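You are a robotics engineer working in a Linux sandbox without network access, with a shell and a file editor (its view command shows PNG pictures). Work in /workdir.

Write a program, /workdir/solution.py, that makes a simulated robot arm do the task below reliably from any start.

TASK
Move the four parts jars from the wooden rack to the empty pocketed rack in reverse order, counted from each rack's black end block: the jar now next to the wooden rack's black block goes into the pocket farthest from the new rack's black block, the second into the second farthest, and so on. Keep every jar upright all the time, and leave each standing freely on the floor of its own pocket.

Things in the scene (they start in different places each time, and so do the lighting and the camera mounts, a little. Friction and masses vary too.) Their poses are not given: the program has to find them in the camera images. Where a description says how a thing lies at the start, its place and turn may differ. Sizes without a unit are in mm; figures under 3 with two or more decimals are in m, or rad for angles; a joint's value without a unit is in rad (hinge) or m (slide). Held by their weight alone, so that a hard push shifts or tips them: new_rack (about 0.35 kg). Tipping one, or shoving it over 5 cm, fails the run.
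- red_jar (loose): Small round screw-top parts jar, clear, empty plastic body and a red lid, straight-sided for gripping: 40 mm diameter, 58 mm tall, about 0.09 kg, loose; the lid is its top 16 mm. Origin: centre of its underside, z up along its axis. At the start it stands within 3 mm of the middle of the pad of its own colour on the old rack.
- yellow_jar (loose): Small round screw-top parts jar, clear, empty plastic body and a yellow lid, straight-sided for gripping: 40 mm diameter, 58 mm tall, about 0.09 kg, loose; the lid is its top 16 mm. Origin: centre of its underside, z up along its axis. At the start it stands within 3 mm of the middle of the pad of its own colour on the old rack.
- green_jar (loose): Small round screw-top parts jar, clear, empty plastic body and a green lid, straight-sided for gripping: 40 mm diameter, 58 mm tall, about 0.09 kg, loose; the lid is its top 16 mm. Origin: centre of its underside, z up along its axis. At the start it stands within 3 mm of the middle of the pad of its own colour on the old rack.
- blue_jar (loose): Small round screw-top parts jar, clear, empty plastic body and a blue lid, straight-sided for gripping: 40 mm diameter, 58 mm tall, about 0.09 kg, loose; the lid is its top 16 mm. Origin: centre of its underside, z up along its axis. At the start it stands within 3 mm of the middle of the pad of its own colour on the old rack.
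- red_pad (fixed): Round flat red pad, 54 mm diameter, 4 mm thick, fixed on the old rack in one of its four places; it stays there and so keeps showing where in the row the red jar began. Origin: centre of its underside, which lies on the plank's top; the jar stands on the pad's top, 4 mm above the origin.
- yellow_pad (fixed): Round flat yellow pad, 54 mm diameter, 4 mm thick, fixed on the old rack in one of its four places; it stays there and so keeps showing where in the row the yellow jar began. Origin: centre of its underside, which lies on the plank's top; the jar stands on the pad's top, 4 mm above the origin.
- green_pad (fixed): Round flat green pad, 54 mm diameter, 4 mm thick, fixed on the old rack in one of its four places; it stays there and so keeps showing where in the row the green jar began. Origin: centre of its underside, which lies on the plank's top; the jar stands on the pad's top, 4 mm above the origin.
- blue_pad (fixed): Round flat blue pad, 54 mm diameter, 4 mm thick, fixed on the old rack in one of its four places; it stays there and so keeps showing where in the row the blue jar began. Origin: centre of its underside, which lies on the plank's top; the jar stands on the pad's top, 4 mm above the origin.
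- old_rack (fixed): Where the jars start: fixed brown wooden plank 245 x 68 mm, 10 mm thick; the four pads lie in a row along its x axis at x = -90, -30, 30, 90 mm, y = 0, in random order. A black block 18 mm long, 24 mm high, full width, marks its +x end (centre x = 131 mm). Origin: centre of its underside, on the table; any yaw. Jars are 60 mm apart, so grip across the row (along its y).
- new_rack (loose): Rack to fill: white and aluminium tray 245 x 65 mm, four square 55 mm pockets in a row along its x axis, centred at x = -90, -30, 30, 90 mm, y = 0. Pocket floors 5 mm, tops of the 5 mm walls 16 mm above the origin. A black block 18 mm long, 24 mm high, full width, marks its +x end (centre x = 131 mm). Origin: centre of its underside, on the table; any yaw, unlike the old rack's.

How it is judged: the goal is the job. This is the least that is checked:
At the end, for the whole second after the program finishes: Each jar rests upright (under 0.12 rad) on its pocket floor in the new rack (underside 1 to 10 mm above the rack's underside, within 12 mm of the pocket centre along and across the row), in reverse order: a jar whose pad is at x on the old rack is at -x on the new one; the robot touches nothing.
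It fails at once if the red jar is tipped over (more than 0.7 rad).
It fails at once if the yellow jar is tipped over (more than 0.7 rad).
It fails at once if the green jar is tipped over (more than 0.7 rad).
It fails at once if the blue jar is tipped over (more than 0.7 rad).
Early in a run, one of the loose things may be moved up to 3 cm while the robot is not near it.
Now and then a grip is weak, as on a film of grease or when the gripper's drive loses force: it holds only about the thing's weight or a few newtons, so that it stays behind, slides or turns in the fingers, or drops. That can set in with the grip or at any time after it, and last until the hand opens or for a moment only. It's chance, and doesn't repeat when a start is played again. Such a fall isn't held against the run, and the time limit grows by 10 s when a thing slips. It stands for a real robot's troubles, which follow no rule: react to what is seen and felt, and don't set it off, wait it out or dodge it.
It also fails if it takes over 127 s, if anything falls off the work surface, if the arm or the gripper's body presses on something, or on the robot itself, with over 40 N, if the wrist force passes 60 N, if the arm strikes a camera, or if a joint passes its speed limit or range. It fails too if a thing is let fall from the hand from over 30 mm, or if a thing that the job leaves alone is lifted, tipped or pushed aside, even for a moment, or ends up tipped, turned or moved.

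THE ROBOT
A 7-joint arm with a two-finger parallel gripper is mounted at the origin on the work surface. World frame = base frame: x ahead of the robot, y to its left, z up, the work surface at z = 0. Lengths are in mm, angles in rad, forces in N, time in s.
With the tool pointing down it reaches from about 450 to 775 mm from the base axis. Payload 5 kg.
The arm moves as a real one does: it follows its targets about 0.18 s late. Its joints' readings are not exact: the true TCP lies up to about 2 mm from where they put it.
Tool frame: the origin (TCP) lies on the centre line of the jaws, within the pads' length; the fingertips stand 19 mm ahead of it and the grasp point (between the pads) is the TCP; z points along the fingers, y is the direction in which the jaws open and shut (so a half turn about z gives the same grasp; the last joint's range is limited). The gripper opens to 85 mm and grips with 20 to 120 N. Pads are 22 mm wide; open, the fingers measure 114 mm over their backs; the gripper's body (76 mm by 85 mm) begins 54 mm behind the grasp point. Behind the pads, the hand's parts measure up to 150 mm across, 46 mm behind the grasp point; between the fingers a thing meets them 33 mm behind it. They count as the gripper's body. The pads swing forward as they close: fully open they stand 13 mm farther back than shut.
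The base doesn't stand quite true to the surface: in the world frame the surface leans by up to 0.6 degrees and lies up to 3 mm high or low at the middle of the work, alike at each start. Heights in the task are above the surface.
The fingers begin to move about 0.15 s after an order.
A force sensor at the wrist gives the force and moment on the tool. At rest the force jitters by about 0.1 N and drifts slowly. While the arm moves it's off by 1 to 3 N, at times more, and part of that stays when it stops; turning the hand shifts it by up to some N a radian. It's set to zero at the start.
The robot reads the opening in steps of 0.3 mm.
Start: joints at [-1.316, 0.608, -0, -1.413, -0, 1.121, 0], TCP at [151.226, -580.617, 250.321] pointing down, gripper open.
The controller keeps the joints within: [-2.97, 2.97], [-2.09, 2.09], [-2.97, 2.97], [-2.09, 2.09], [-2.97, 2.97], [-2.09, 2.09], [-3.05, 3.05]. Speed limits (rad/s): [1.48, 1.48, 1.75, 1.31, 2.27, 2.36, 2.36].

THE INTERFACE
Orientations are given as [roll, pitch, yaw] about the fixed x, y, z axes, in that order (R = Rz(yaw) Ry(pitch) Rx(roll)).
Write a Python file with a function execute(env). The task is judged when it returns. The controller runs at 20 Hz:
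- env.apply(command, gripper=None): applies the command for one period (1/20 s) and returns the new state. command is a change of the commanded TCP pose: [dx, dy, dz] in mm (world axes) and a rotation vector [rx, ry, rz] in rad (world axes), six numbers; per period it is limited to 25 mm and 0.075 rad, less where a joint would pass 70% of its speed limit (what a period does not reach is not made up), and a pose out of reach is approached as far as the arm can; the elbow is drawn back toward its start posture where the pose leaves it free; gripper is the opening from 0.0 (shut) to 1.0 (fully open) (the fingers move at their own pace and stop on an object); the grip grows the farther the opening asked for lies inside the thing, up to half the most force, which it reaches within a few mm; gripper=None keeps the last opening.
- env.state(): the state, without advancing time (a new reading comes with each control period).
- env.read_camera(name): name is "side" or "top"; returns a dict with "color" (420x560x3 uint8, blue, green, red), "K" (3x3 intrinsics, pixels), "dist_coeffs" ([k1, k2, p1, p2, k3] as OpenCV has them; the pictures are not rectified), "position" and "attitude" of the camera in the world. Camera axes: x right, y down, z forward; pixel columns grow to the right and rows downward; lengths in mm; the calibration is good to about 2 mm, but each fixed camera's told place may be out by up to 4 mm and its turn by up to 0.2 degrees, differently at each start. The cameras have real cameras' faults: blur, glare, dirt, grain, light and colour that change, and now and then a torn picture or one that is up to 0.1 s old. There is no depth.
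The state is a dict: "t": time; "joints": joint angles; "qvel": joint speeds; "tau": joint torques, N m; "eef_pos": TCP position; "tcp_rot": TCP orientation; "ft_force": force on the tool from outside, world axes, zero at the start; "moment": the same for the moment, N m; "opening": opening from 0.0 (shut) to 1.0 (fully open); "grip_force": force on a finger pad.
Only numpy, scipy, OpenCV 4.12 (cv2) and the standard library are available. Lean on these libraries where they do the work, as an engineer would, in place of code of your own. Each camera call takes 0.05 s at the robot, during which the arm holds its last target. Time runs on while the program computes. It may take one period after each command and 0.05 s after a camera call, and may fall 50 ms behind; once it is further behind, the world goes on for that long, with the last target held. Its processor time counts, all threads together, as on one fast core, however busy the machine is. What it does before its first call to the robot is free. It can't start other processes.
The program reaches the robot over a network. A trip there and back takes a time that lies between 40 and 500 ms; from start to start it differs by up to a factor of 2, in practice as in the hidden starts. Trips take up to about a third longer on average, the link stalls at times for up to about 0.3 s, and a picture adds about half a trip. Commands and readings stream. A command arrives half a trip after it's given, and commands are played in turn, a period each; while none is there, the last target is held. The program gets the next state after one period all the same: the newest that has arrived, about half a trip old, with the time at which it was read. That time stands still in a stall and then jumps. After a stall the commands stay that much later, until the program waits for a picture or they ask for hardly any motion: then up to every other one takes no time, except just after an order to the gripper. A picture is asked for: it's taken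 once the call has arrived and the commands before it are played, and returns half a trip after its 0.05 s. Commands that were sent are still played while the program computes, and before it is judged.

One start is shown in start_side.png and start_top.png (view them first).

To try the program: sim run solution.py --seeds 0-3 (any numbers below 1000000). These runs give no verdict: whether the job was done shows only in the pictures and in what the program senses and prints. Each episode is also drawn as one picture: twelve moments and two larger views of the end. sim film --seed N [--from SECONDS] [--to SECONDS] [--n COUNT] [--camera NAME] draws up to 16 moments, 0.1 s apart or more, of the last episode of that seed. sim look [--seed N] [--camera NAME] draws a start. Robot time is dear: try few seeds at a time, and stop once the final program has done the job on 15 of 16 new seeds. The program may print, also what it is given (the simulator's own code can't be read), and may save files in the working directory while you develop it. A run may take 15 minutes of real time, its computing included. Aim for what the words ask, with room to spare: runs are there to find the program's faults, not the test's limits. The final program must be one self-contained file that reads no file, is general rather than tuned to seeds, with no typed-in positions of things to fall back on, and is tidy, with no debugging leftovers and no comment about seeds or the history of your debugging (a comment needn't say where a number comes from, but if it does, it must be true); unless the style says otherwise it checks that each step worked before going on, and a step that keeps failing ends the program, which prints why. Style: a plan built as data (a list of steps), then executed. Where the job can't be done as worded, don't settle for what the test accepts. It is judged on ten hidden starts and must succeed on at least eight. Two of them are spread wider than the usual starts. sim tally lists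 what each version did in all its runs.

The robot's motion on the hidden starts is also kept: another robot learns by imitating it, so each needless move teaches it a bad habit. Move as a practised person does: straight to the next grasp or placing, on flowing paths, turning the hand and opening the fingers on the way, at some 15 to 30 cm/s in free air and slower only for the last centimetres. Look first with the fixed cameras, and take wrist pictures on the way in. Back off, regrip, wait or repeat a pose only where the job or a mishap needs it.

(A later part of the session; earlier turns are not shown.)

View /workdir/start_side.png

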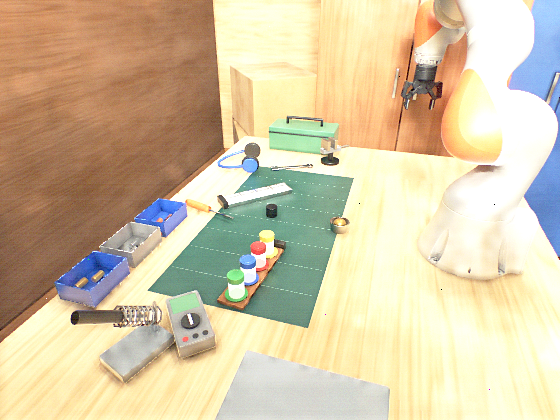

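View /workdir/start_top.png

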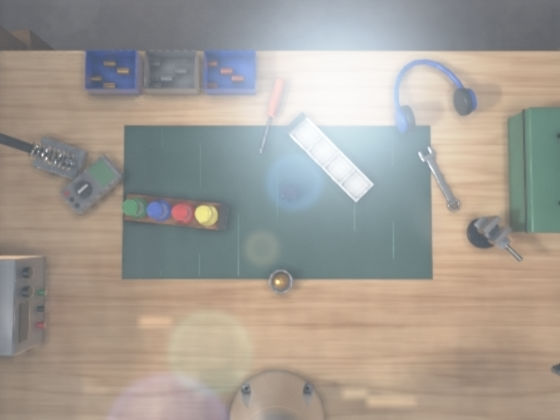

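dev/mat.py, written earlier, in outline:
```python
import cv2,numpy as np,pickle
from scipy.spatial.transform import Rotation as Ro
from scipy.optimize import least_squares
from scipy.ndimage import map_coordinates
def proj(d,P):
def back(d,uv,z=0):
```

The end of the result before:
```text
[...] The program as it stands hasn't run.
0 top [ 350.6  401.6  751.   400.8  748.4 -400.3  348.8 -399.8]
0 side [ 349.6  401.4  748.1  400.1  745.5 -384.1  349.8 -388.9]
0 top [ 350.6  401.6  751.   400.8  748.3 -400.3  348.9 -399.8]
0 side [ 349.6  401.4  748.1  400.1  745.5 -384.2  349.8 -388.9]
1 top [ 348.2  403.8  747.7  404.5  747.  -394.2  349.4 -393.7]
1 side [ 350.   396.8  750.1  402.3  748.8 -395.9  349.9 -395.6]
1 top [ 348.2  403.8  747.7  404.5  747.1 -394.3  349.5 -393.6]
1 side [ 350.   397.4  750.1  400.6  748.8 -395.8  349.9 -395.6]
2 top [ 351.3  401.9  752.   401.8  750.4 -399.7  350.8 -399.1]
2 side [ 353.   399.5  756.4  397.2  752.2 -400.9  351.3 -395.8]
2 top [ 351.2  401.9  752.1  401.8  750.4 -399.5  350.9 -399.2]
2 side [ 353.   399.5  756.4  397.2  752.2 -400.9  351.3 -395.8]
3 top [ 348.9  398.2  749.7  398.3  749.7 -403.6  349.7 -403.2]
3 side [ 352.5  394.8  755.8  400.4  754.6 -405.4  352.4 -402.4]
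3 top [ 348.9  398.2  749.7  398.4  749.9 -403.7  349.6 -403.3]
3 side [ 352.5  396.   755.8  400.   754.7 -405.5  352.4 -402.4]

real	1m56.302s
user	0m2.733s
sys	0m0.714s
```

```bash
cd /workdir; cat > dev/mkset.py <<'E'
import sys; sys.path.insert(0,'dev')
from mat import *
M=np.array([[350,400,0],[750,400,0],[750,-400,0],[350,-400,0.]])
D=pickle.load(open('data/s0.pkl','rb'))
nom={'top':([450,0,1195],[-3.085,0,-1.57]),'side':([238,968,613],[-2.088,0,-2.86])}
out={}
for s in range(80):
    out[s]={}
    for d0 in D[:2]:
        c=d0['name']; d=dict(d0); d['color']=cv2.imread(f'looks/{c}_{s}.png'); x0=np.r_[nom[c][0],nom[c][1]]
        mk=lambda x: dict(d,position=x[:3],attitude=x[3:])
        C=corners(d['color'],proj(mk(x0),M)); C=corners(d['color'],C,3)
        r=least_squares(lambda x:np.r_[(proj(mk(x),M)-C).ravel()/.3,(x-x0)/[12,12,12,.03,.03,.03]],x0,x_scale=[12,12,12,.03,.03,.03])
        out[s][c]=mk(r.x)
        if r.cost>10: print(s,c,r.cost,r.x.round(2))
pickle.dump(out,open('data/set.pkl','wb'))
E
python3 dev/mkset.py
python3 - <<'E'
import cv2,numpy as np
ims=[cv2.imread(f'/workdir/looks/top_{i}.png')[90:310,90:470] for i in range(24,64)]
cv2.imwrite(f'/workdir/pics/m2.png',np.vstack([np.hstack(ims[i:i+5]) for i in range(0,40,5)]))
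E
```

View /workdir/pics/m2.png

```text
3 side 150.15786695093314 [ 2.2705e+02  9.7195e+02  5.5086e+02 -2.0600e+00  4.0000e-02 -2.8700e+00]
4 side 39.79915689781171 [ 2.3645e+02  9.8716e+02  6.3135e+02 -2.1000e+00 -1.0000e-02 -2.8400e+00]
7 side 13.707013319435587 [ 2.3209e+02  9.6064e+02  6.2180e+02 -2.1100e+00  1.0000e-02 -2.8600e+00]
18 side 3890.289285685632 [ 2.72110e+02  1.04952e+03  5.11770e+02 -1.93000e+00 -1.00000e-02
 -2.92000e+00]
20 side 93.0811441945049 [ 2.2434e+02  9.4923e+02  5.8379e+02 -2.0600e+00  3.0000e-02 -2.8600e+00]
24 side 11.194341496053815 [ 2.1822e+02  9.6591e+02  5.9026e+02 -2.0800e+00 -2.0000e-02 -2.8400e+00]
37 side 55.59952877522443 [239.54 973.73 629.05  -2.1   -0.    -2.84]
41 side 15.229343984148041 [ 2.5009e+02  9.6925e+02  5.9493e+02 -2.0700e+00  3.0000e-02 -2.8800e+00]
45 side 11.053383353092352 [ 2.4766e+02  9.9265e+02  6.1572e+02 -2.0800e+00 -1.0000e-02 -2.8500e+00]
52 side 769.1933828991438 [ 2.70540e+02  1.01187e+03  5.57670e+02 -2.02000e+00 -3.00000e-02
 -2.89000e+00]
53 side 117.30141483796217 [230.33 962.21 627.26  -2.1    0.    -2.86]
57 top 13.871715631920145 [ 4.71000e+02  1.29100e+01  1.19147e+03 -3.09000e+00 -1.00000e-02
 -1.55000e+00]
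74 top 138.4831139730614 [ 5.26100e+02 -6.82000e+00  1.21174e+03 -3.15000e+00  1.00000e-02
 -1.57000e+00]
74 side 104.62211476920304 [ 2.0299e+02  9.6442e+02  5.5439e+02 -2.0400e+00  6.0000e-02 -2.8600e+00]
79 side 248.26918304035993 [ 2.1691e+02  9.5005e+02  5.7988e+02 -2.0800e+00  2.0000e-02 -2.8300e+00]
```

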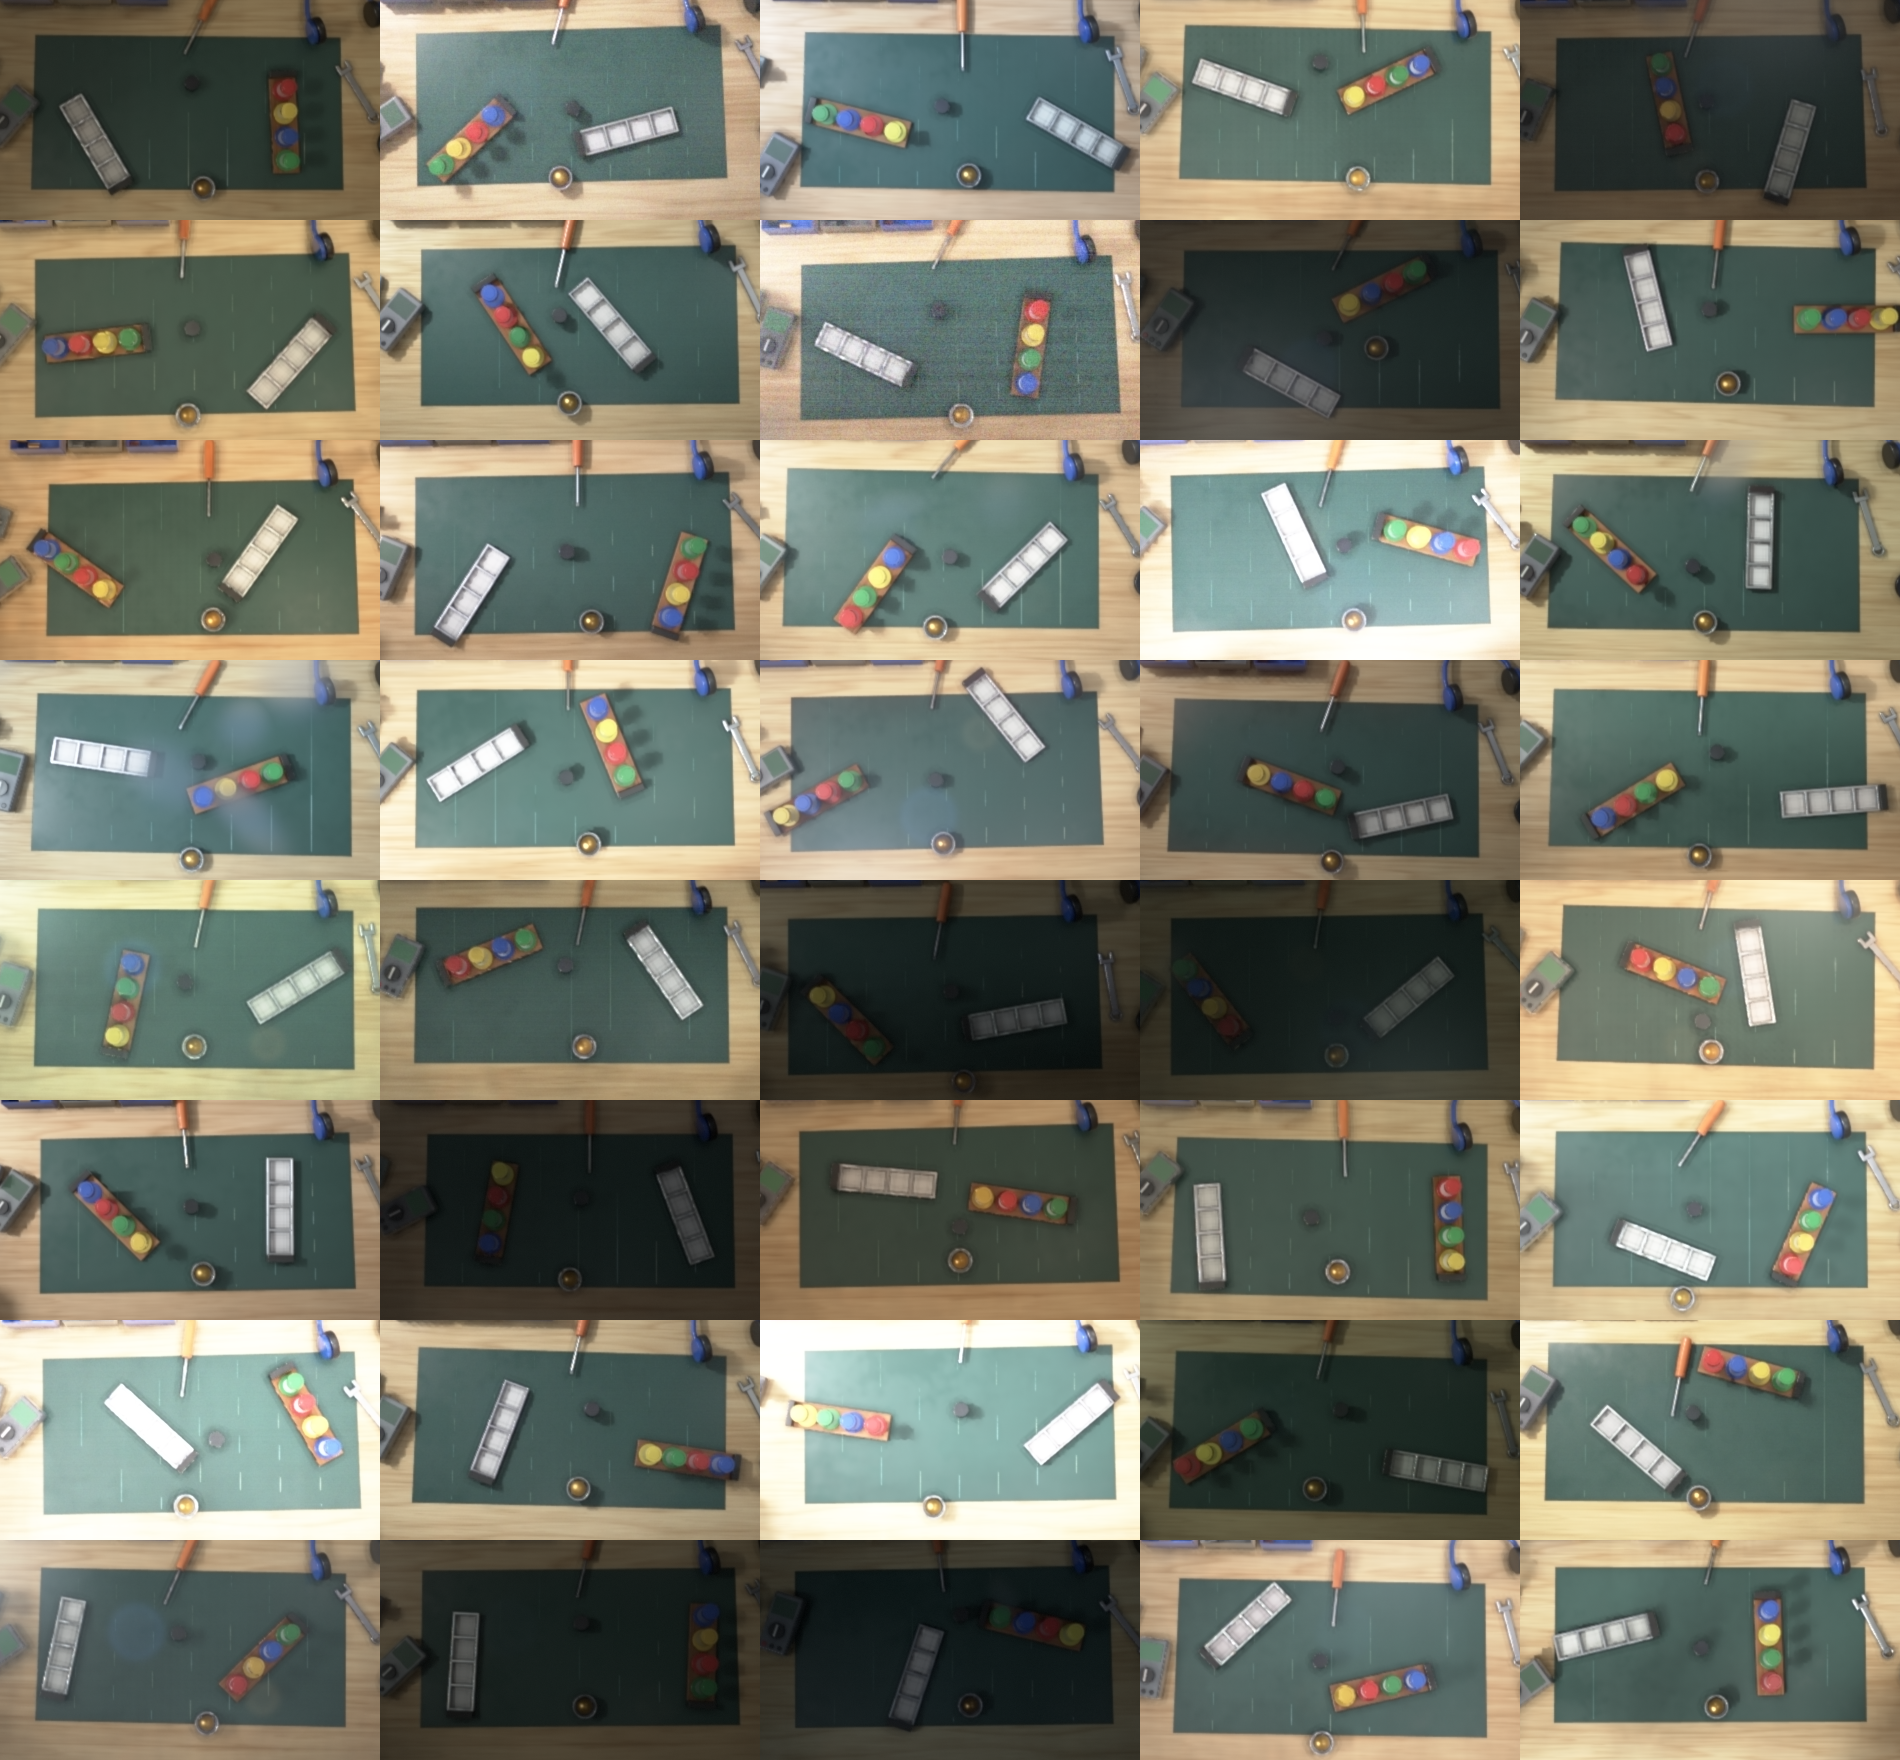

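```bash
cd /workdir; cat > dev/mkset2.py <<'E'
import sys; sys.path.insert(0,'dev')
from mat import *
from scipy.optimize import minimize
M=np.array([[350,400,0],[750,400,0],[750,-400,0],[350,-400,0.]])
S=pickle.load(open('data/set.pkl','rb'))
nom={'top':([450,0,1195],[-3.085,0,-1.57]),'side':([238,968,613],[-2.088,0,-2.86])}
sc=np.array([12,12,12,.02,.02,.02]); rng=np.random.default_rng(0)
for s,c in [(k,'side') for k in (3,4,7,18,20,24,37,41,45,52,53,74,79)]+[(57,'top'),(74,'top')]:
    d=S[s][c]; x0=np.r_[nom[c][0],nom[c][1]]; mk=lambda x: dict(d,position=x[:3],attitude=x[3:]); best=None
    for k in range(25):
        C=corners(d['color'],proj(mk(x0+rng.normal(size=6)*sc*.6),M),8); C=corners(d['color'],C,3)
        r=least_squares(lambda x:np.r_[(proj(mk(x),M)-C).ravel()/.3,(x-x0)/sc],x0,x_scale=sc)
        if best is None or r.cost<best.cost: best=r
    print(s,c,round(best.cost,1)); S[s][c]=mk(best.x)
pickle.dump(S,open('data/set.pkl','wb'))
E
python3 dev/mkset2.py
cat > dev/vision.py <<'E'
"""Move four jars from the wooden rack into the pocketed tray, in reverse order.

Lengths are in mm, angles in rad, forces in N.  A rack's pose is (x, y, yaw).
"""
import itertools
from dataclasses import dataclass, field

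import cv2
import numpy as np
from scipy.spatial.transform import Rotation

cv2.setNumThreads(1)

# ---------------------------------------------------------------- the things

COLOURS = ("red", "yellow", "green", "blue")
CAMERAS = ("top", "side")
SLOTS = np.array([-90.0, -30.0, 30.0, 90.0])
JAR_RADIUS, JAR_HEIGHT, LID_HEIGHT = 20.0, 58.0, 16.0
PAD_RADIUS, PAD_TOP, PLANK_TOP = 27.0, 14.0, 10.0
HALF_LENGTH, PLANK_HALF_WIDTH, TRAY_HALF_WIDTH = 122.5, 34.0, 32.5
POCKET_FLOOR, WALL_TOP = 5.0, 16.0
BLOCK_X, BLOCK_TOP = 131.0, 24.0
UP = np.array([0.0, 0.0, 1.0])


class Failure(Exception):
    """A step did not work; the message says why."""


def heading(angle):
    return np.stack([np.cos(angle), np.sin(angle)], axis=-1)


def at_height(xy, z):
    xy = np.asarray(xy, float)
    return np.concatenate([xy, np.full(xy.shape[:-1] + (1,), z)], axis=-1)


def lattice(*axes):
    return np.stack(np.meshgrid(*axes, indexing="ij"), axis=-1)


def to_world(pose, points):
    """Rack-frame points (n, 3) in the world, for one pose or an array of poses."""
    x, y, yaw = np.moveaxis(np.asarray(pose, np.float32)[..., None], -2, 0)
    px, py, pz = np.asarray(points, np.float32).T
    c, s = np.cos(yaw), np.sin(yaw)
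    return np.stack(np.broadcast_arrays(x + c * px - s * py, y + s * px + c * py, pz), axis=-1)


def slot_xy(pose, x):
    return pose[:2] + x * heading(pose[2])


def ring(xy, radius, z, count=24):
    return at_height(xy + radius * heading(np.arange(count) * 2 * np.pi / count), z)


def cylinder(xy, radius, bottom, top):
    return np.vstack([ring(xy, radius, bottom), ring(xy, radius, top)])


# ------------------------------------------------------------------ pictures

class View:
    """One calibrated picture."""

    def __init__(self, name, shot):
        self.name = name
        self.position = np.asarray(shot["position"], np.float32)
        self.axes = Rotation.from_euler("xyz", shot["attitude"]).as_matrix().astype(np.float32)
        self.K = np.asarray(shot["K"], np.float32)
        picture = shot["color"]
        if np.any(shot["dist_coeffs"]):
            picture = cv2.undistort(picture, self.K, np.asarray(shot["dist_coeffs"]))
        self.image = cv2.GaussianBlur(picture.astype(np.float32), (3, 3), 0.6) + 4.0
        self.hidden = np.zeros(picture.shape[:2], np.uint8)

    def project(self, points):
        points = np.asarray(points, np.float32)
        matrix = self.K @ np.c_[self.axes.T, -self.position @ self.axes]
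        pixels = cv2.perspectiveTransform(points.reshape(-1, 1, 3), matrix)
        return pixels.reshape(points.shape[:-1] + (2,))

    def colours_at(self, points):
        return sample(self.image, self.project(points))

    def mask(self, solids):
        """Pixels covered by the robot or by any of these convex point sets."""
        mask = self.hidden.copy()
        for solid in solids:
            fill_hull(mask, self.project(solid))
        return mask

    def weight(self, xy):
        """Inverse covariance of a place on the surface as this camera gives it."""
        ray = at_height(xy, 0.0) - self.position
        along = ray[:2] / np.linalg.norm(ray)
        return (np.eye(2) - np.outer(along, along)) * abs(ray[2] / np.linalg.norm(ray)) ** 0.5


def sample(image, pixels):
    """Bilinear samples at an (m, n, 2) array of pixels."""
    return cv2.remap(image, pixels.astype(np.float32), None, cv2.INTER_LINEAR,
                     borderMode=cv2.BORDER_REPLICATE)


def fill_hull(mask, pixels):
    hull = cv2.convexHull(np.round(pixels * 16).astype(np.int32))
    cv2.fillConvexPoly(mask, hull, 1, shift=4)


def tint(bgr, colour):
    """How strongly pixels show a lid colour, whatever the exposure."""
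    b, g, r = np.moveaxis(np.log(bgr), -1, 0)
    if colour == "red":
        return r - g - np.abs(g - b)
    if colour == "yellow":
        return np.minimum(r, g) - b - 0.7 * np.abs(r - g)
    if colour == "green":
        return g - np.maximum(r, b)
    return b - np.maximum(r, g)


def peaks(score, count, spacing):
    """Indices of the highest local maxima of a 2-D array."""
    rows, cols = np.nonzero(score >= cv2.dilate(score, np.ones((spacing, spacing), np.uint8)))
    best = np.argsort(-score[rows, cols])[:count]
    return rows[best], cols[best]


# ----------------------------------------------------------- finding the racks

MAP_STEP = 5.0
MAP = lattice(np.arange(150.0, 920.0, MAP_STEP), np.arange(-720.0, 720.0, MAP_STEP))


def edge(start, end, count):
    """Points along a straight edge, each with its direction: (count, 6)."""
    start, span = np.array(start, float), np.subtract(end, start)
    points = start + (np.arange(count)[:, None] + 0.75) / (count + 0.5) * span
    return np.hstack([points, np.tile(span / np.linalg.norm(span), (count, 1))])


def outline(half_width, z):
    """A rack's two sides and its open end, anticlockwise from above."""
    x, y = HALF_LENGTH, half_width
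    return np.vstack([edge((x - 10, y, z), (-x, y, z), 20), edge((-x, y, z), (-x, -y, z), 10),
                      edge((-x, -y, z), (x - 10, -y, z), 20)])


def block_edge(view, pose, half_width, z):
    """Where the black block cuts off a rack's top, as seen from this camera."""
    beyond = (view.position[:2] - pose[:2]) @ heading(pose[2]) > HALF_LENGTH
    z = BLOCK_TOP if beyond else z
    return edge((BLOCK_X - 9, -half_width, z), (BLOCK_X - 9, half_width, z), 10)


def fit_edges(view, pose, edges, contrast, solids, reach, turn):
    """Slide model edges over a picture, coarse to fine.

    contrast(inside, outside) rates the colours on the two sides of each edge point.
    Returns the pose, the share of visible points that lie on a clear edge, and the
    share of points that are visible.
    """
    free = 1 - cv2.dilate(view.mask(solids), np.ones((3, 3), np.uint8)).astype(np.float32)
    step = 4.0
    shifts, turns = np.arange(-reach, reach + 1, step), np.arange(-turn, turn + 0.01, 0.04)
    while step > 0.2:
        pixels = view.project(to_world(pose, edges[:, :3]))
        tangent = view.project(to_world(pose, edges[:, :3] + edges[:, 3:])) - pixels
        inward = tangent[:, ::-1] * [1, -1] / np.linalg.norm(tangent, axis=1, keepdims=True)
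        inward = (inward * (1.5 if step > 2 else 1.0)).astype(np.float32)
        poses = pose + lattice(shifts, shifts, turns).reshape(-1, 3)
        pixels = view.project(to_world(poses, edges[:, :3]))
        seen = sample(free, pixels)
        strength = contrast(sample(view.image, pixels + inward), sample(view.image, pixels - inward))
        best = np.argmax((np.arcsinh(strength / 0.1) * seen).sum(axis=1) / (seen.sum(axis=1) + 5))
        pose = poses[best]
        step /= 2
        shifts = step * np.arange(-2, 3)
        turns = shifts / 100
    strength, seen = strength[best], seen[best]
    return pose, ((strength > 0.06) * seen).sum() / (seen.sum() + 1), seen.mean()


def fit_tray(view, pose, solids=(), reach=8, turn=0.08):
    edges = np.vstack([outline(TRAY_HALF_WIDTH, WALL_TOP),
                       block_edge(view, pose, TRAY_HALF_WIDTH, WALL_TOP)])
    level = brightness(view, pose)
    mix = np.array([0.5, 0.2, 0.3], np.float32) / level
    return fit_edges(view, pose, edges, lambda a, b: (a - b) @ mix, solids, reach, turn)


def fit_plank(view, pose, reach=8):
    around = ring((0, 0), 1.0, 0.0, 16)
    pads = [np.hstack([ring((x, 0), PAD_RADIUS, PAD_TOP - 1, 16), np.cross(UP, around)]) for x in SLOTS]
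    edges = np.vstack([outline(PLANK_HALF_WIDTH, PLANK_TOP),
                       block_edge(view, pose, PLANK_HALF_WIDTH, PLANK_TOP)] + pads)
    lids = [cylinder(slot_xy(pose, x), JAR_RADIUS - 2, PAD_TOP + JAR_HEIGHT - LID_HEIGHT,
                     PAD_TOP + JAR_HEIGHT) for x in SLOTS]
    covered = sample(view.mask(lids), view.project(to_world([pose], edges[:, :3])))[0] > 0
    level = brightness(view, pose)

    def contrast(inside, outside):
        step = (inside - outside) / level
        return np.linalg.norm(step - 0.6 * step.mean(axis=-1, keepdims=True), axis=-1) * 2

    return fit_edges(view, pose, edges[~covered], contrast, (), reach, 0.04)


def brightness(view, pose):
    """The level of the bright parts of a rack."""
    spots = lattice(np.linspace(-110, 110, 23), np.linspace(-40, 40, 9), [PLANK_TOP])
    return np.percentile(view.colours_at(to_world([pose], spots.reshape(-1, 3))), 80)


def block_evidence(view, pose):
    """Positive if the black block is at the +x end of this pose, negative if at the other."""
    def blackness(sign):
        def colour(xs, ys, z):
            spots = lattice(sign * np.array(xs), ys, [z]).reshape(-1, 3)
            return np.log(view.colours_at(to_world([pose], spots))[0])
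        block = colour([BLOCK_X - 3, BLOCK_X, BLOCK_X + 3], np.linspace(-28, 28, 12), BLOCK_TOP - 2)
        block = np.mean(block[np.argsort(block[:, 1])[:len(block) // 2]], axis=0)
        flanks = [np.median(colour([BLOCK_X - 6, BLOCK_X, BLOCK_X + 6], side * np.array([48, 54, 60]),
                                   BLOCK_TOP / 2), axis=0) for side in (-1, 1)]
        return min(0.5 * (f[1] - block[1]) + abs(f[1] - f[2]) - abs(block[1] - block[2]) for f in flanks)
    return np.tanh(blackness(1) / 0.5) - np.tanh(blackness(-1) / 0.5)


def guess_row(view):
    """Rough poses of the row of jars, each with its colours in order along +x."""
    image = view.colours_at(at_height(MAP, JAR_HEIGHT if view.name == "side" else 0.6 * JAR_HEIGHT))
    spots, scores = [], []
    for colour in COLOURS:
        shade = np.maximum(tint(cv2.GaussianBlur(image, (0, 0), 1), colour), 0)
        blob = cv2.GaussianBlur(shade, (0, 0), 2.5) - cv2.blur(shade, (21, 21))
        index = peaks(blob, 7, 9)
        spots.append(MAP[index])
        scores.append(blob[index] / blob.max())
    choices = np.array(list(itertools.product(range(7), repeat=4)))
    spots, scores = (np.array(a)[np.arange(4), choices] for a in (spots, scores))
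    centre = spots.mean(axis=1)
    spread = spots - centre[:, None]
    axis = np.linalg.svd(spread)[2][:, 0]
    order = np.argsort(np.einsum("nij,nj->ni", spread, axis), axis=1)
    expected = SLOTS[np.argsort(order, axis=1)][..., None] * axis[:, None]
    misfit = np.linalg.norm(spread - expected, axis=2).mean(axis=1)
    merit = np.log(np.maximum(scores, 0.01)).mean(axis=1) - misfit / 10
    best = np.argmax(merit)
    pose = np.r_[centre[best], np.arctan2(axis[best, 1], axis[best, 0])]
    return pose, [COLOURS[i] for i in order[best]], merit[best]


def guess_trays(views, count=3):
    """Rough poses of the tray-sized patches that are whiter than all their surroundings."""
    inner = [(x, s * 17, 0) for x in SLOTS for s in (-1, 1)] + [(s * 103, y, 0) for s in (-1, 1) for y in (-15, 15)]
    outer = [(x, s * 44, 0) for x in SLOTS for s in (-1, 1)] + [(s * 133, y, 0) for s in (-1, 1) for y in (-15, 15)]
    margin, (rows, cols) = 30, MAP.shape[:2]
    yaws = np.arange(0, np.pi, np.pi / 24)
    score = np.zeros((len(yaws), rows, cols), np.float32)
    for view in views:
        white = np.log(cv2.GaussianBlur(view.colours_at(at_height(MAP, WALL_TOP)), (0, 0), 1).min(axis=2))
        white = np.pad(white, margin, mode="edge") / 0.25
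        for layer, yaw in zip(score, yaws):
            cells = np.round(to_world((0, 0, yaw), inner + outer) / MAP_STEP).astype(int) + margin
            shifted = [white[i:i + rows, j:j + cols] for i, j, _ in cells]
            for a, b in zip(shifted[:len(inner)], shifted[len(inner):]):
                layer += np.tanh(a - b) * (1.0 if view.name == "top" else 0.5)
    index = peaks(score.max(axis=0), count, 15)
    return np.c_[MAP[index], yaws[score[:, index[0], index[1]].argmax(axis=0)]], score.max(axis=0)[index]/18
E
cat > dev/t1.py <<'E'
import sys,pickle,time; sys.path.insert(0,'dev')
from vision import *
np.set_printoptions(precision=2,suppress=True,linewidth=220,sign=' ',floatmode='fixed')
S=pickle.load(open('data/set.pkl','rb')); R={}; A=[]
for s,d in S.items():
    t0=time.process_time()
    V=[View(c,d[c]) for c in CAMERAS]
    p,order,m=guess_row(V[0]); p2,o2,m2=guess_row(V[1]); t1=time.process_time()
    G,sc=guess_trays(V); t2=time.process_time()
    flip=np.array([0,0,np.pi])
    p=fit_plank(V[0],p)[0]; ps=fit_plank(V[1],p,12)[0]; e=np.array([block_evidence(V[0],p),block_evidence(V[1],ps)])
    if e.sum()<0: p=p+flip; e=-e; order=order[::-1]
    p,q,_=fit_plank(V[0],p); ps,qs,_=fit_plank(V[1],p,12)
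    jars=[cylinder(slot_xy(p,x),22,14,72) for x in SLOTS]
    g=fit_tray(V[0],G[0])[0]; gs=fit_tray(V[1],g,jars,16)[0]; f=np.array([block_evidence(V[0],g),block_evidence(V[1],gs)])
    if f.sum()<0: g=g+flip; f=-f
    g,r,_=fit_tray(V[0],g); gs,rs,_=fit_tray(V[1],g,jars,16)
    rad=[np.linalg.norm(slot_xy(k,x)) for k in (p,g) for x in SLOTS]
    print(f'{s:2d}',np.r_[m,m2],int(np.linalg.norm(p2[:2]-p[:2])),sc[:2],'blk',e,f,'q',np.r_[q,qs,r,rs],(ps-p)*[1,1,100],(gs-g)*[1,1,100],int(min(rad)),int(max(rad)))
    R[s]=(p,ps,g,gs,order); A.append(np.r_[(ps-p)*[1,1,100],(gs-g)*[1,1,100]])
print(t1-t0,t2-t1,time.process_time()-t2,np.median(A,0),np.std(A,0))
pickle.dump(R,open('data/res.pkl','wb'))
E
python3 dev/t1.py
```

```text
3 side 2.2
4 side 38.0
7 side 4.0
18 side 2.6
20 side 47.2
24 side 6.9
37 side 47.4
41 side 3.0
45 side 2.0
52 side 15.3
53 side 88.0
74 side 8.1
79 side 37.9
57 top 3.1
74 top 49.2
 0 [-0.31 -0.18] 12 [ 1.00  0.64] blk [ 0.18  0.55] [ 0.20  0.97] q [ 0.99  0.99  0.98  0.98] [-0.25  0.00  0.25] [-1.50  1.75  0.25] 490 652
 1 [-0.20 -0.18] 11 [ 1.00  0.84] blk [ 0.47  0.95] [ 0.01  0.38] q [ 0.99  0.99  0.98  0.98] [ 0.00  4.50 -0.25] [ 2.00  1.75  0.00] 536 714
 2 [-0.33 -0.22] 12 [ 1.00  0.72] blk [ 0.47  0.82] [ 0.86  0.31] q [ 0.99  0.99  0.98  0.98] [-1.00  2.75  0.25] [-3.50 -1.50  1.75] 507 702
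 3 [-0.11 -0.36] 16 [ 1.00  0.76] blk [ 0.45  0.29] [ 0.27  0.31] q [ 0.99  0.99  0.98  0.98] [-0.75  3.00  0.00] [-0.75  2.25 -0.50] 486 666
 4 [-0.27 -0.29] 13 [ 1.00  0.70] blk [ 0.45 -0.38] [ 0.44 -0.30] q [ 0.99  0.99  0.98  0.98] [ 1.75  4.25  4.75] [ 1.25  1.50  2.50] 506 675
 5 [-0.19 -0.54] 16 [ 0.94  0.83] blk [ 0.39  0.42] [ 0.64  0.75] q [ 0.99  0.99  0.92  0.75] [ 0.25  0.00 -0.25] [ 3.00  2.00  0.00] 561 741
 6 [-0.30 -0.26] 12 [ 1.00  0.65] blk [ 0.38  0.96] [ 0.60  0.39] q [ 0.99  0.99  0.98  0.97] [-0.50  2.75  0.25] [-1.25  1.75 -1.00] 604 721
 7 [-0.16 -0.45] 14 [ 0.99  0.80] blk [ 0.52  0.20] [ 0.08  0.79] q [ 0.99  0.99  0.98  0.98] [ 0.00  0.25 -1.25] [ 0.25  1.50  0.00] 496 570
 8 [-0.32 -0.20] 12 [ 1.00  0.72] blk [ 0.22  0.25] [ 0.56  1.31] q [ 0.99  0.99  0.98  0.98] [ 1.00 -0.75 -0.25] [ 0.25  2.50 -1.25] 518 700
 9 [-0.31 -0.34] 17 [ 0.81  0.72] blk [ 0.75  0.88] [ 0.33  0.61] q [ 0.99  0.99  0.74  0.92] [-1.25  3.50 -0.50] [-17.50   8.50  -0.25] 558 770
10 [-0.26 -0.45] 15 [ 1.00  0.77] blk [ 0.40  0.37] [ 0.40  0.49] q [ 0.99  0.99  0.98  0.97] [-0.75  1.25  0.00] [ 0.00  2.75 -1.25] 471 673
11 [-0.37 -0.69] 71 [ 0.98  0.69] blk [ 0.23  0.27] [ 0.26  0.76] q [ 0.99  0.99  0.98  0.98] [-1.25  3.75 -0.25] [-0.75  0.75  0.75] 518 700
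12 [-0.33 -0.32] 10 [ 0.99  0.89] blk [ 0.42  0.55] [ 0.56  0.75] q [ 0.99  0.99  0.98  0.97] [-0.75  8.75 -0.50] [-1.00  1.00  0.75] 534 742
13 [-0.26 -0.28] 14 [ 0.94  0.76] blk [ 0.28  1.40] [ 0.24  0.37] q [ 0.99  0.99  0.77  0.92] [-0.75  2.50 -1.00] [-1.75  1.75  1.50] 590 764
14 [-0.15 -0.18] 12 [ 1.00  0.77] blk [ 0.67  0.63] [ 0.05  0.69] q [ 0.98  0.98  0.98  0.98] [ 1.50  3.25 -0.50] [ 0.75  2.50  1.00] 503 655
15 [-0.33 -0.17] 11 [ 0.97  0.77] blk [ 0.61  0.25] [ 0.46  0.36] q [ 0.99  0.99  0.97  0.76] [-0.25  2.75  0.25] [ 0.00  0.75 -2.00] 529 728
16 [-0.26 -0.34] 17 [ 1.00  0.72] blk [ 0.18  0.63] [ 0.26  0.70] q [ 0.99  0.99  0.98  0.98] [ 0.25  3.25  1.00] [-1.00  0.75 -0.25] 432 574
17 [-0.26 -0.24] 14 [ 1.00  0.71] blk [ 0.63  0.87] [ 0.40  0.64] q [ 0.99  0.99  0.98  0.97] [ 0.25  2.75  1.00] [ 1.75  2.25  1.50] 486 640
18 [-0.20 -0.24] 12 [ 0.94  0.83] blk [ 0.31  0.36] [ 0.60  0.76] q [ 0.99  0.99  0.92  0.92] [-0.25  4.75 -0.75] [ 1.00  0.25  0.50] 357 615
19 [-0.11 -0.22] 11 [ 1.00  0.74] blk [ 0.10 -0.01] [ 0.22  0.48] q [ 0.99  0.99  0.98  0.98] [-0.25  2.50 -0.50] [ 0.25  0.00  0.25] 508 755
20 [-0.08 -0.17] 20 [ 0.99  0.69] blk [-0.61  0.64] [ 0.49  0.78] q [ 0.99  0.86  0.98  0.98] [  4.25 -19.50  -2.75] [-1.00  8.75  3.25] 420 604
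21 [-0.26 -0.21] 11 [ 0.99  0.72] blk [ 0.47  0.35] [ 0.40  0.27] q [ 0.99  0.99  0.98  0.95] [-0.50  3.00  0.25] [-1.25  0.75  0.00] 453 633
22 [-0.13 -0.19] 14 [ 1.00  0.82] blk [ 0.32  0.91] [ 0.12 -0.06] q [ 0.99  0.99  0.98  0.98] [-2.75  3.75 -0.25] [-1.00  1.00 -0.50] 516 692
23 [-0.37 -0.02] 12 [ 1.00  0.68] blk [-0.17  0.62] [ 0.46  1.35] q [ 0.99  0.99  0.98  0.98] [-1.00  2.00  0.00] [-0.75  0.00  0.25] 495 669
24 [-0.38 -0.25] 14 [ 1.00  0.76] blk [ 0.41  0.40] [ 0.39  0.83] q [ 0.99  0.99  0.98  0.98] [-1.50  4.75 -3.75] [ 1.75  1.25 -0.25] 440 652
25 [-0.27 -0.25] 11 [ 1.00  0.72] blk [ 0.43  0.46] [ 0.36  0.77] q [ 0.99  0.99  0.98  0.97] [ 0.75  2.25  0.75] [-0.75  0.50 -1.00] 462 560
26 [-0.19 -0.25] 4 [ 0.99  0.73] blk [-0.24  0.34] [ 0.60  0.24] q [ 0.99  0.99  0.98  0.90] [-1.00  2.00 -0.50] [-1.00 -0.50  1.00] 518 630
27 [-0.25 -0.36] 21 [ 1.00  0.79] blk [ 0.23  0.34] [ 0.73  0.78] q [ 0.99  0.99  0.98  0.98] [ 0.00  3.00  0.25] [-0.25  0.75  0.50] 570 700
28 [-0.19 -0.17] 15 [ 0.99  0.65] blk [ 0.40  0.74] [ 0.67  0.23] q [ 0.99  0.99  0.98  0.98] [-0.75  2.50  2.50] [-3.00  1.25 -1.50] 408 681
29 [-0.39 -0.26] 16 [ 0.95  0.68] blk [ 0.36  0.09] [ 0.21  0.19] q [ 0.99  0.99  0.98  0.98] [-0.25  0.50  0.00] [ 0.25  1.25 -1.00] 442 621
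30 [-0.32 -0.27] 12 [ 0.99  0.73] blk [ 0.01  0.45] [ 0.57  0.21] q [ 0.99  0.99  0.98  0.98] [ 0.25  2.50  0.50] [-0.50 -0.75  1.00] 485 657
31 [-0.08 -0.42] 14 [ 0.99  0.78] blk [ 0.26  0.12] [ 0.38  0.52] q [ 0.99  0.98  0.98  0.98] [-0.75  3.50  0.50] [-0.50  0.25  0.25] 461 638
32 [-0.31 -0.35] 16 [ 0.97  0.75] blk [ 0.54  0.79] [-0.04  0.78] q [ 0.99  0.99  0.98  0.95] [-0.25  2.25  0.50] [ 0.75  1.50  0.75] 371 711
33 [-0.30 -0.40] 19 [ 1.00  0.75] blk [ 0.36 -0.07] [ 0.17  0.64] q [ 0.99  0.99  0.98  0.98] [-2.00  1.00 -0.50] [ 0.00  0.25  0.50] 537 717
34 [-0.32 -0.27] 12 [ 1.00  0.70] blk [-0.15  0.79] [ 0.18  0.80] q [ 0.99  0.98  0.98  0.97] [-1.25  1.75 -0.50] [-1.25  3.25 -1.00] 502 693
35 [-0.33 -0.17] 12 [ 1.00  0.77] blk [ 0.50  0.56] [ 0.38  0.77] q [ 0.99  0.99  0.98  0.98] [-0.75  5.75 -1.00] [-0.75  2.25 -0.75] 452 629
36 [-0.10 -0.13] 10 [ 1.00  0.66] blk [ 0.06  0.72] [ 0.41  0.77] q [ 0.99  0.99  0.98  0.98] [ 1.25  3.50 -0.75] [-2.00  3.25 -1.00] 438 636
37 [-0.49 -0.34] 9 [ 0.99  0.69] blk [ 0.45  1.17] [ 0.34  0.78] q [ 0.99  0.99  0.98  0.98] [ 2.25  9.25  1.25] [-0.50  3.50  1.50] 511 685
38 [-0.19 -0.25] 10 [ 1.00  0.70] blk [-0.18  0.36] [ 0.14 -0.05] q [ 0.99  0.99  0.98  0.98] [-0.25  2.00 -0.75] [ 1.00  0.00  0.00] 509 685
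39 [-0.36 -0.43] 18 [ 0.99  0.73] blk [ 0.71 -0.55] [ 0.14  0.31] q [ 0.99  0.99  0.98  0.98] [ 0.50  1.00  0.50] [ 0.00  0.50 -0.50] 491 678
40 [-0.20 -0.15] 9 [ 1.00  0.67] blk [ 0.67  0.58] [ 0.66  0.29] q [ 0.99  0.99  0.98  0.98] [-1.50  4.50  0.75] [-0.75  0.75 -0.75] 540 696
41 [-0.17 -0.25] 7 [ 0.96  0.73] blk [ 0.13  1.04] [ 0.37  0.72] q [ 0.99  0.99  0.98  0.89] [-0.75  2.75 -0.25] [ 1.50 -0.50 -1.50] 579 761
42 [-0.17 -0.29] 12 [ 1.00  0.80] blk [-0.00  0.42] [ 0.32  0.64] q [ 0.99  0.99  0.98  0.98] [-0.75  1.75 -0.50] [ 0.00 -0.25 -0.25] 448 576
43 [-0.20 -0.13] 11 [ 0.98  0.74] blk [ 0.25  0.77] [ 0.68  0.23] q [ 0.99  0.99  0.97  0.92] [ 0.75  2.00  1.00] [ 0.00  3.00  2.00] 494 618
44 [-0.29 -0.25] 12 [ 1.00  0.71] blk [ 0.39  0.61] [ 0.45  0.59] q [ 0.99  0.99  0.98  0.97] [-0.25  1.75  1.25] [ 0.75  2.75  0.00] 468 682
45 [-0.27 -0.25] 16 [ 1.00  0.74] blk [-0.19  0.42] [ 0.53  0.81] q [ 0.99  0.94  0.98  0.98] [  6.75 -12.50  -0.50] [ 1.75  2.25  2.00] 580 679
46 [-0.21 -0.30] 11 [ 1.00  0.78] blk [ 0.18  0.53] [ 0.50  0.47] q [ 0.99  0.99  0.98  0.98] [-0.50  2.50 -1.25] [-0.75  0.00 -0.25] 453 625
47 [-0.24 -0.30] 16 [ 1.00  0.74] blk [ 0.49  0.78] [-0.09  0.27] q [ 0.99  0.99  0.98  0.95] [-0.50  1.75 -0.25] [ 4.25 -3.00 -1.00] 498 709
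48 [-0.32 -0.34] 11 [ 0.99  0.68] blk [-0.03  1.64] [ 0.09  0.61] q [ 0.99  0.99  0.98  0.98] [-0.75  1.00 -1.75] [ 1.50  1.00  1.50] 499 669
49 [-0.21 -0.21] 11 [ 1.00  0.76] blk [ 0.29  0.46] [ 0.36  0.08] q [ 0.99  0.99  0.98  0.98] [-1.00  1.75  0.00] [-1.25  0.25 -0.50] 495 686
50 [-0.42 -0.29] 15 [ 1.00  0.83] blk [ 0.47  0.69] [ 0.59  0.05] q [ 0.99  0.99  0.98  0.95] [-1.25  1.00 -0.25] [-0.25  0.50  2.00] 514 669
51 [-0.24 -0.17] 18 [ 1.00  0.76] blk [ 0.21  0.92] [ 0.10  0.92] q [ 0.99  0.99  0.98  0.97] [-0.50  2.25  0.00] [-0.75  3.75  1.00] 569 676
52 [-0.27 -0.33] 18 [ 1.00  0.75] blk [ 0.26 -0.04] [ 0.35  0.71] q [ 0.99  0.99  0.98  0.98] [-0.25  2.50  3.75] [-0.50  0.50  1.25] 509 693
53 [-0.18 -0.34] 8 [ 1.00  0.85] blk [ 0.34  0.07] [ 0.27  0.30] q [ 0.99  0.99  0.98  0.98] [  1.75  10.75   5.75] [ 2.00  2.00  0.00] 410 637
54 [-2.94 -0.41] 49 [ 0.98  0.75] blk [ 0.48 -0.29] [ 0.40  0.73] q [ 0.56  0.88  0.98  0.98] [  7.75   7.25  11.25] [ 0.25  0.50  0.25] 510 787
55 [-0.31 -0.38] 16 [ 1.00  0.74] blk [ 0.43  0.50] [ 0.22  0.69] q [ 0.99  0.99  0.98  0.97] [-1.25  6.25 -0.25] [-1.50  2.00  0.00] 503 645
56 [-0.29 -0.17] 11 [ 0.98  0.58] blk [-0.40  0.69] [ 0.46  0.43] q [ 0.99  0.99  0.98  0.93] [-0.25  0.25 -0.50] [ 1.75  2.00  0.25] 531 696
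57 [-0.17 -0.21] 9 [ 0.97  0.74] blk [ 0.79  0.74] [ 0.77  0.68] q [ 0.99  0.99  0.98  0.80] [ 0.50  3.00  0.25] [-0.75  1.75  2.25] 506 586
58 [-0.29 -0.20] 16 [ 0.99  0.69] blk [ 0.62  0.86] [ 0.48  0.38] q [ 0.99  0.99  0.98  0.98] [-1.00  3.50 -0.75] [ 0.50  0.25  1.25] 440 702
59 [-0.21 -0.37] 14 [ 0.98  0.71] blk [ 0.19  1.28] [ 0.35  0.71] q [ 0.99  0.99  0.98  0.98] [ 1.00  3.50  0.75] [-1.50  1.00  0.00] 469 707
60 [-0.10 -0.35] 11 [ 1.00  0.75] blk [ 0.52  0.12] [ 0.52  0.85] q [ 0.99  0.99  0.98  0.98] [-1.50  4.00 -4.00] [-1.00  1.75  0.00] 517 697
61 [-0.35 -0.41] 12 [ 1.00  0.88] blk [ 0.63  0.83] [ 0.38  0.40] q [ 0.99  0.99  0.98  0.98] [-1.75  1.25  0.25] [-2.00  1.25 -0.75] 413 643
62 [-0.18 -0.26] 15 [ 1.00  0.66] blk [ 0.36  0.51] [ 0.30  0.74] q [ 0.99  0.99  0.98  0.97] [ 0.00  2.00 -0.25] [-1.00  2.25 -0.50] 451 711
63 [-0.30 -0.33] 15 [ 0.99  0.75] blk [ 0.44  0.19] [ 1.02  0.68] q [ 0.99  0.99  0.93  0.97] [ 0.00  4.75 -0.50] [-0.50  2.00 -0.50] 475 654
64 [-0.29 -0.25] 15 [ 1.00  0.83] blk [ 0.52 -0.30] [-0.00  0.62] q [ 0.99  0.99  0.97  0.98] [ 0.25  4.00  0.00] [ 0.50  0.50  0.50] 517 689
65 [-0.33 -0.33] 16 [ 1.00  0.86] blk [ 0.12  0.61] [ 0.76  0.70] q [ 0.99  0.99  0.98  0.98] [-2.25  5.25 -0.75] [-1.75  1.25 -0.75] 367 580
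66 [-0.17 -0.14] 8 [ 0.99  0.83] blk [ 0.36  0.40] [ 0.35  0.56] q [ 0.99  0.99  0.98  0.98] [-1.00  3.25 -1.00] [-0.75  0.75  0.25] 564 719
67 [-0.25 -0.40] 16 [ 0.99  0.87] blk [ 0.69  0.28] [ 0.25 -0.04] q [ 0.99  0.99  0.98  0.98] [ 0.25  2.25 -0.25] [ 0.00  1.50 -0.50] 544 676
68 [-0.38 -0.20] 10 [ 1.00  0.82] blk [ 0.40  0.48] [ 0.44 -0.13] q [ 0.99  0.99  0.98  0.98] [ 0.00  3.00  1.00] [ 1.25 -0.25  0.50] 520 723
69 [-0.13 -0.35] 14 [ 0.95  0.79] blk [ 0.33  0.76] [ 0.41 -0.12] q [ 0.99  0.99  0.93  0.78] [-0.50  0.00  0.00] [-1.50  0.00  0.00] 549 775
70 [-0.21 -0.28] 12 [ 0.95  0.68] blk [ 0.59  0.39] [ 0.65  0.46] q [ 0.99  0.99  0.98  0.79] [-0.75  3.00 -0.25] [-15.25   0.75   0.50] 541 716
71 [-0.23 -0.38] 5 [ 0.97  0.70] blk [ 0.27  0.38] [ 0.69  0.30] q [ 0.99  0.99  0.98  0.92] [ 1.25  3.00 -0.25] [-0.75  0.75  0.00] 431 608
72 [-0.30 -0.18] 9 [ 0.99  0.77] blk [ 0.29  0.31] [ 0.44  0.72] q [ 0.99  0.99  0.98  0.98] [ 0.50  9.00  1.25] [-1.25  0.50  1.25] 463 677
73 [-0.30 -0.37] 17 [ 0.98  0.82] blk [ 0.31  0.11] [ 0.81  0.52] q [ 0.99  0.99  0.98  0.93] [-0.50  3.25  1.25] [ 1.50  4.75  0.00] 480 715
74 [-0.39 -0.42] 13 [ 0.98  0.78] blk [ 0.10  0.39] [-0.23  0.57] q [ 0.99  0.99  0.82  0.98] [-0.50  0.00  1.25] [-4.50  4.75  2.00] 554 762
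75 [-0.20 -0.23] 12 [ 0.98  0.83] blk [ 0.45  1.12] [ 0.83  0.64] q [ 0.99  0.99  0.90  0.95] [-1.75  2.00 -0.75] [-17.50   6.25  -2.25] 557 752
76 [-0.17 -0.30] 13 [ 0.99  0.66] blk [ 0.22 -0.19] [ 0.21  0.02] q [ 0.99  0.99  0.98  0.98] [-1.00  1.00 -1.00] [-2.25  2.25  0.50] 455 680
77 [-0.31 -0.37] 15 [ 0.91  0.72] blk [ 0.77  1.29] [ 0.57  0.77] q [ 0.99  0.99  0.82  0.87] [-1.00  5.25  0.50] [-4.75 -2.25  0.00] 599 806
78 [-0.18 -0.29] 11 [ 0.89  0.69] blk [ 0.48  0.95] [ 0.41  0.47] q [ 0.99  0.99  0.77  0.97] [ 0.50  6.50 -0.50] [-1.00  1.00 -0.25] 439 692
79 [-0.24 -0.26] 8 [ 1.00  0.73] blk [ 0.51  0.60] [ 0.46  1.07] q [ 0.99  0.99  0.98  0.98] [-5.50  7.50 -0.50] [-0.50  2.00 -1.50] 462 637
0.023676000999999225 0.02851823900000028 0.03985866499999968 [-0.50  2.75 -0.25 -0.62  1.25  0.00] [ 1.68  3.74  1.84  3.45  1.83  1.06]
```

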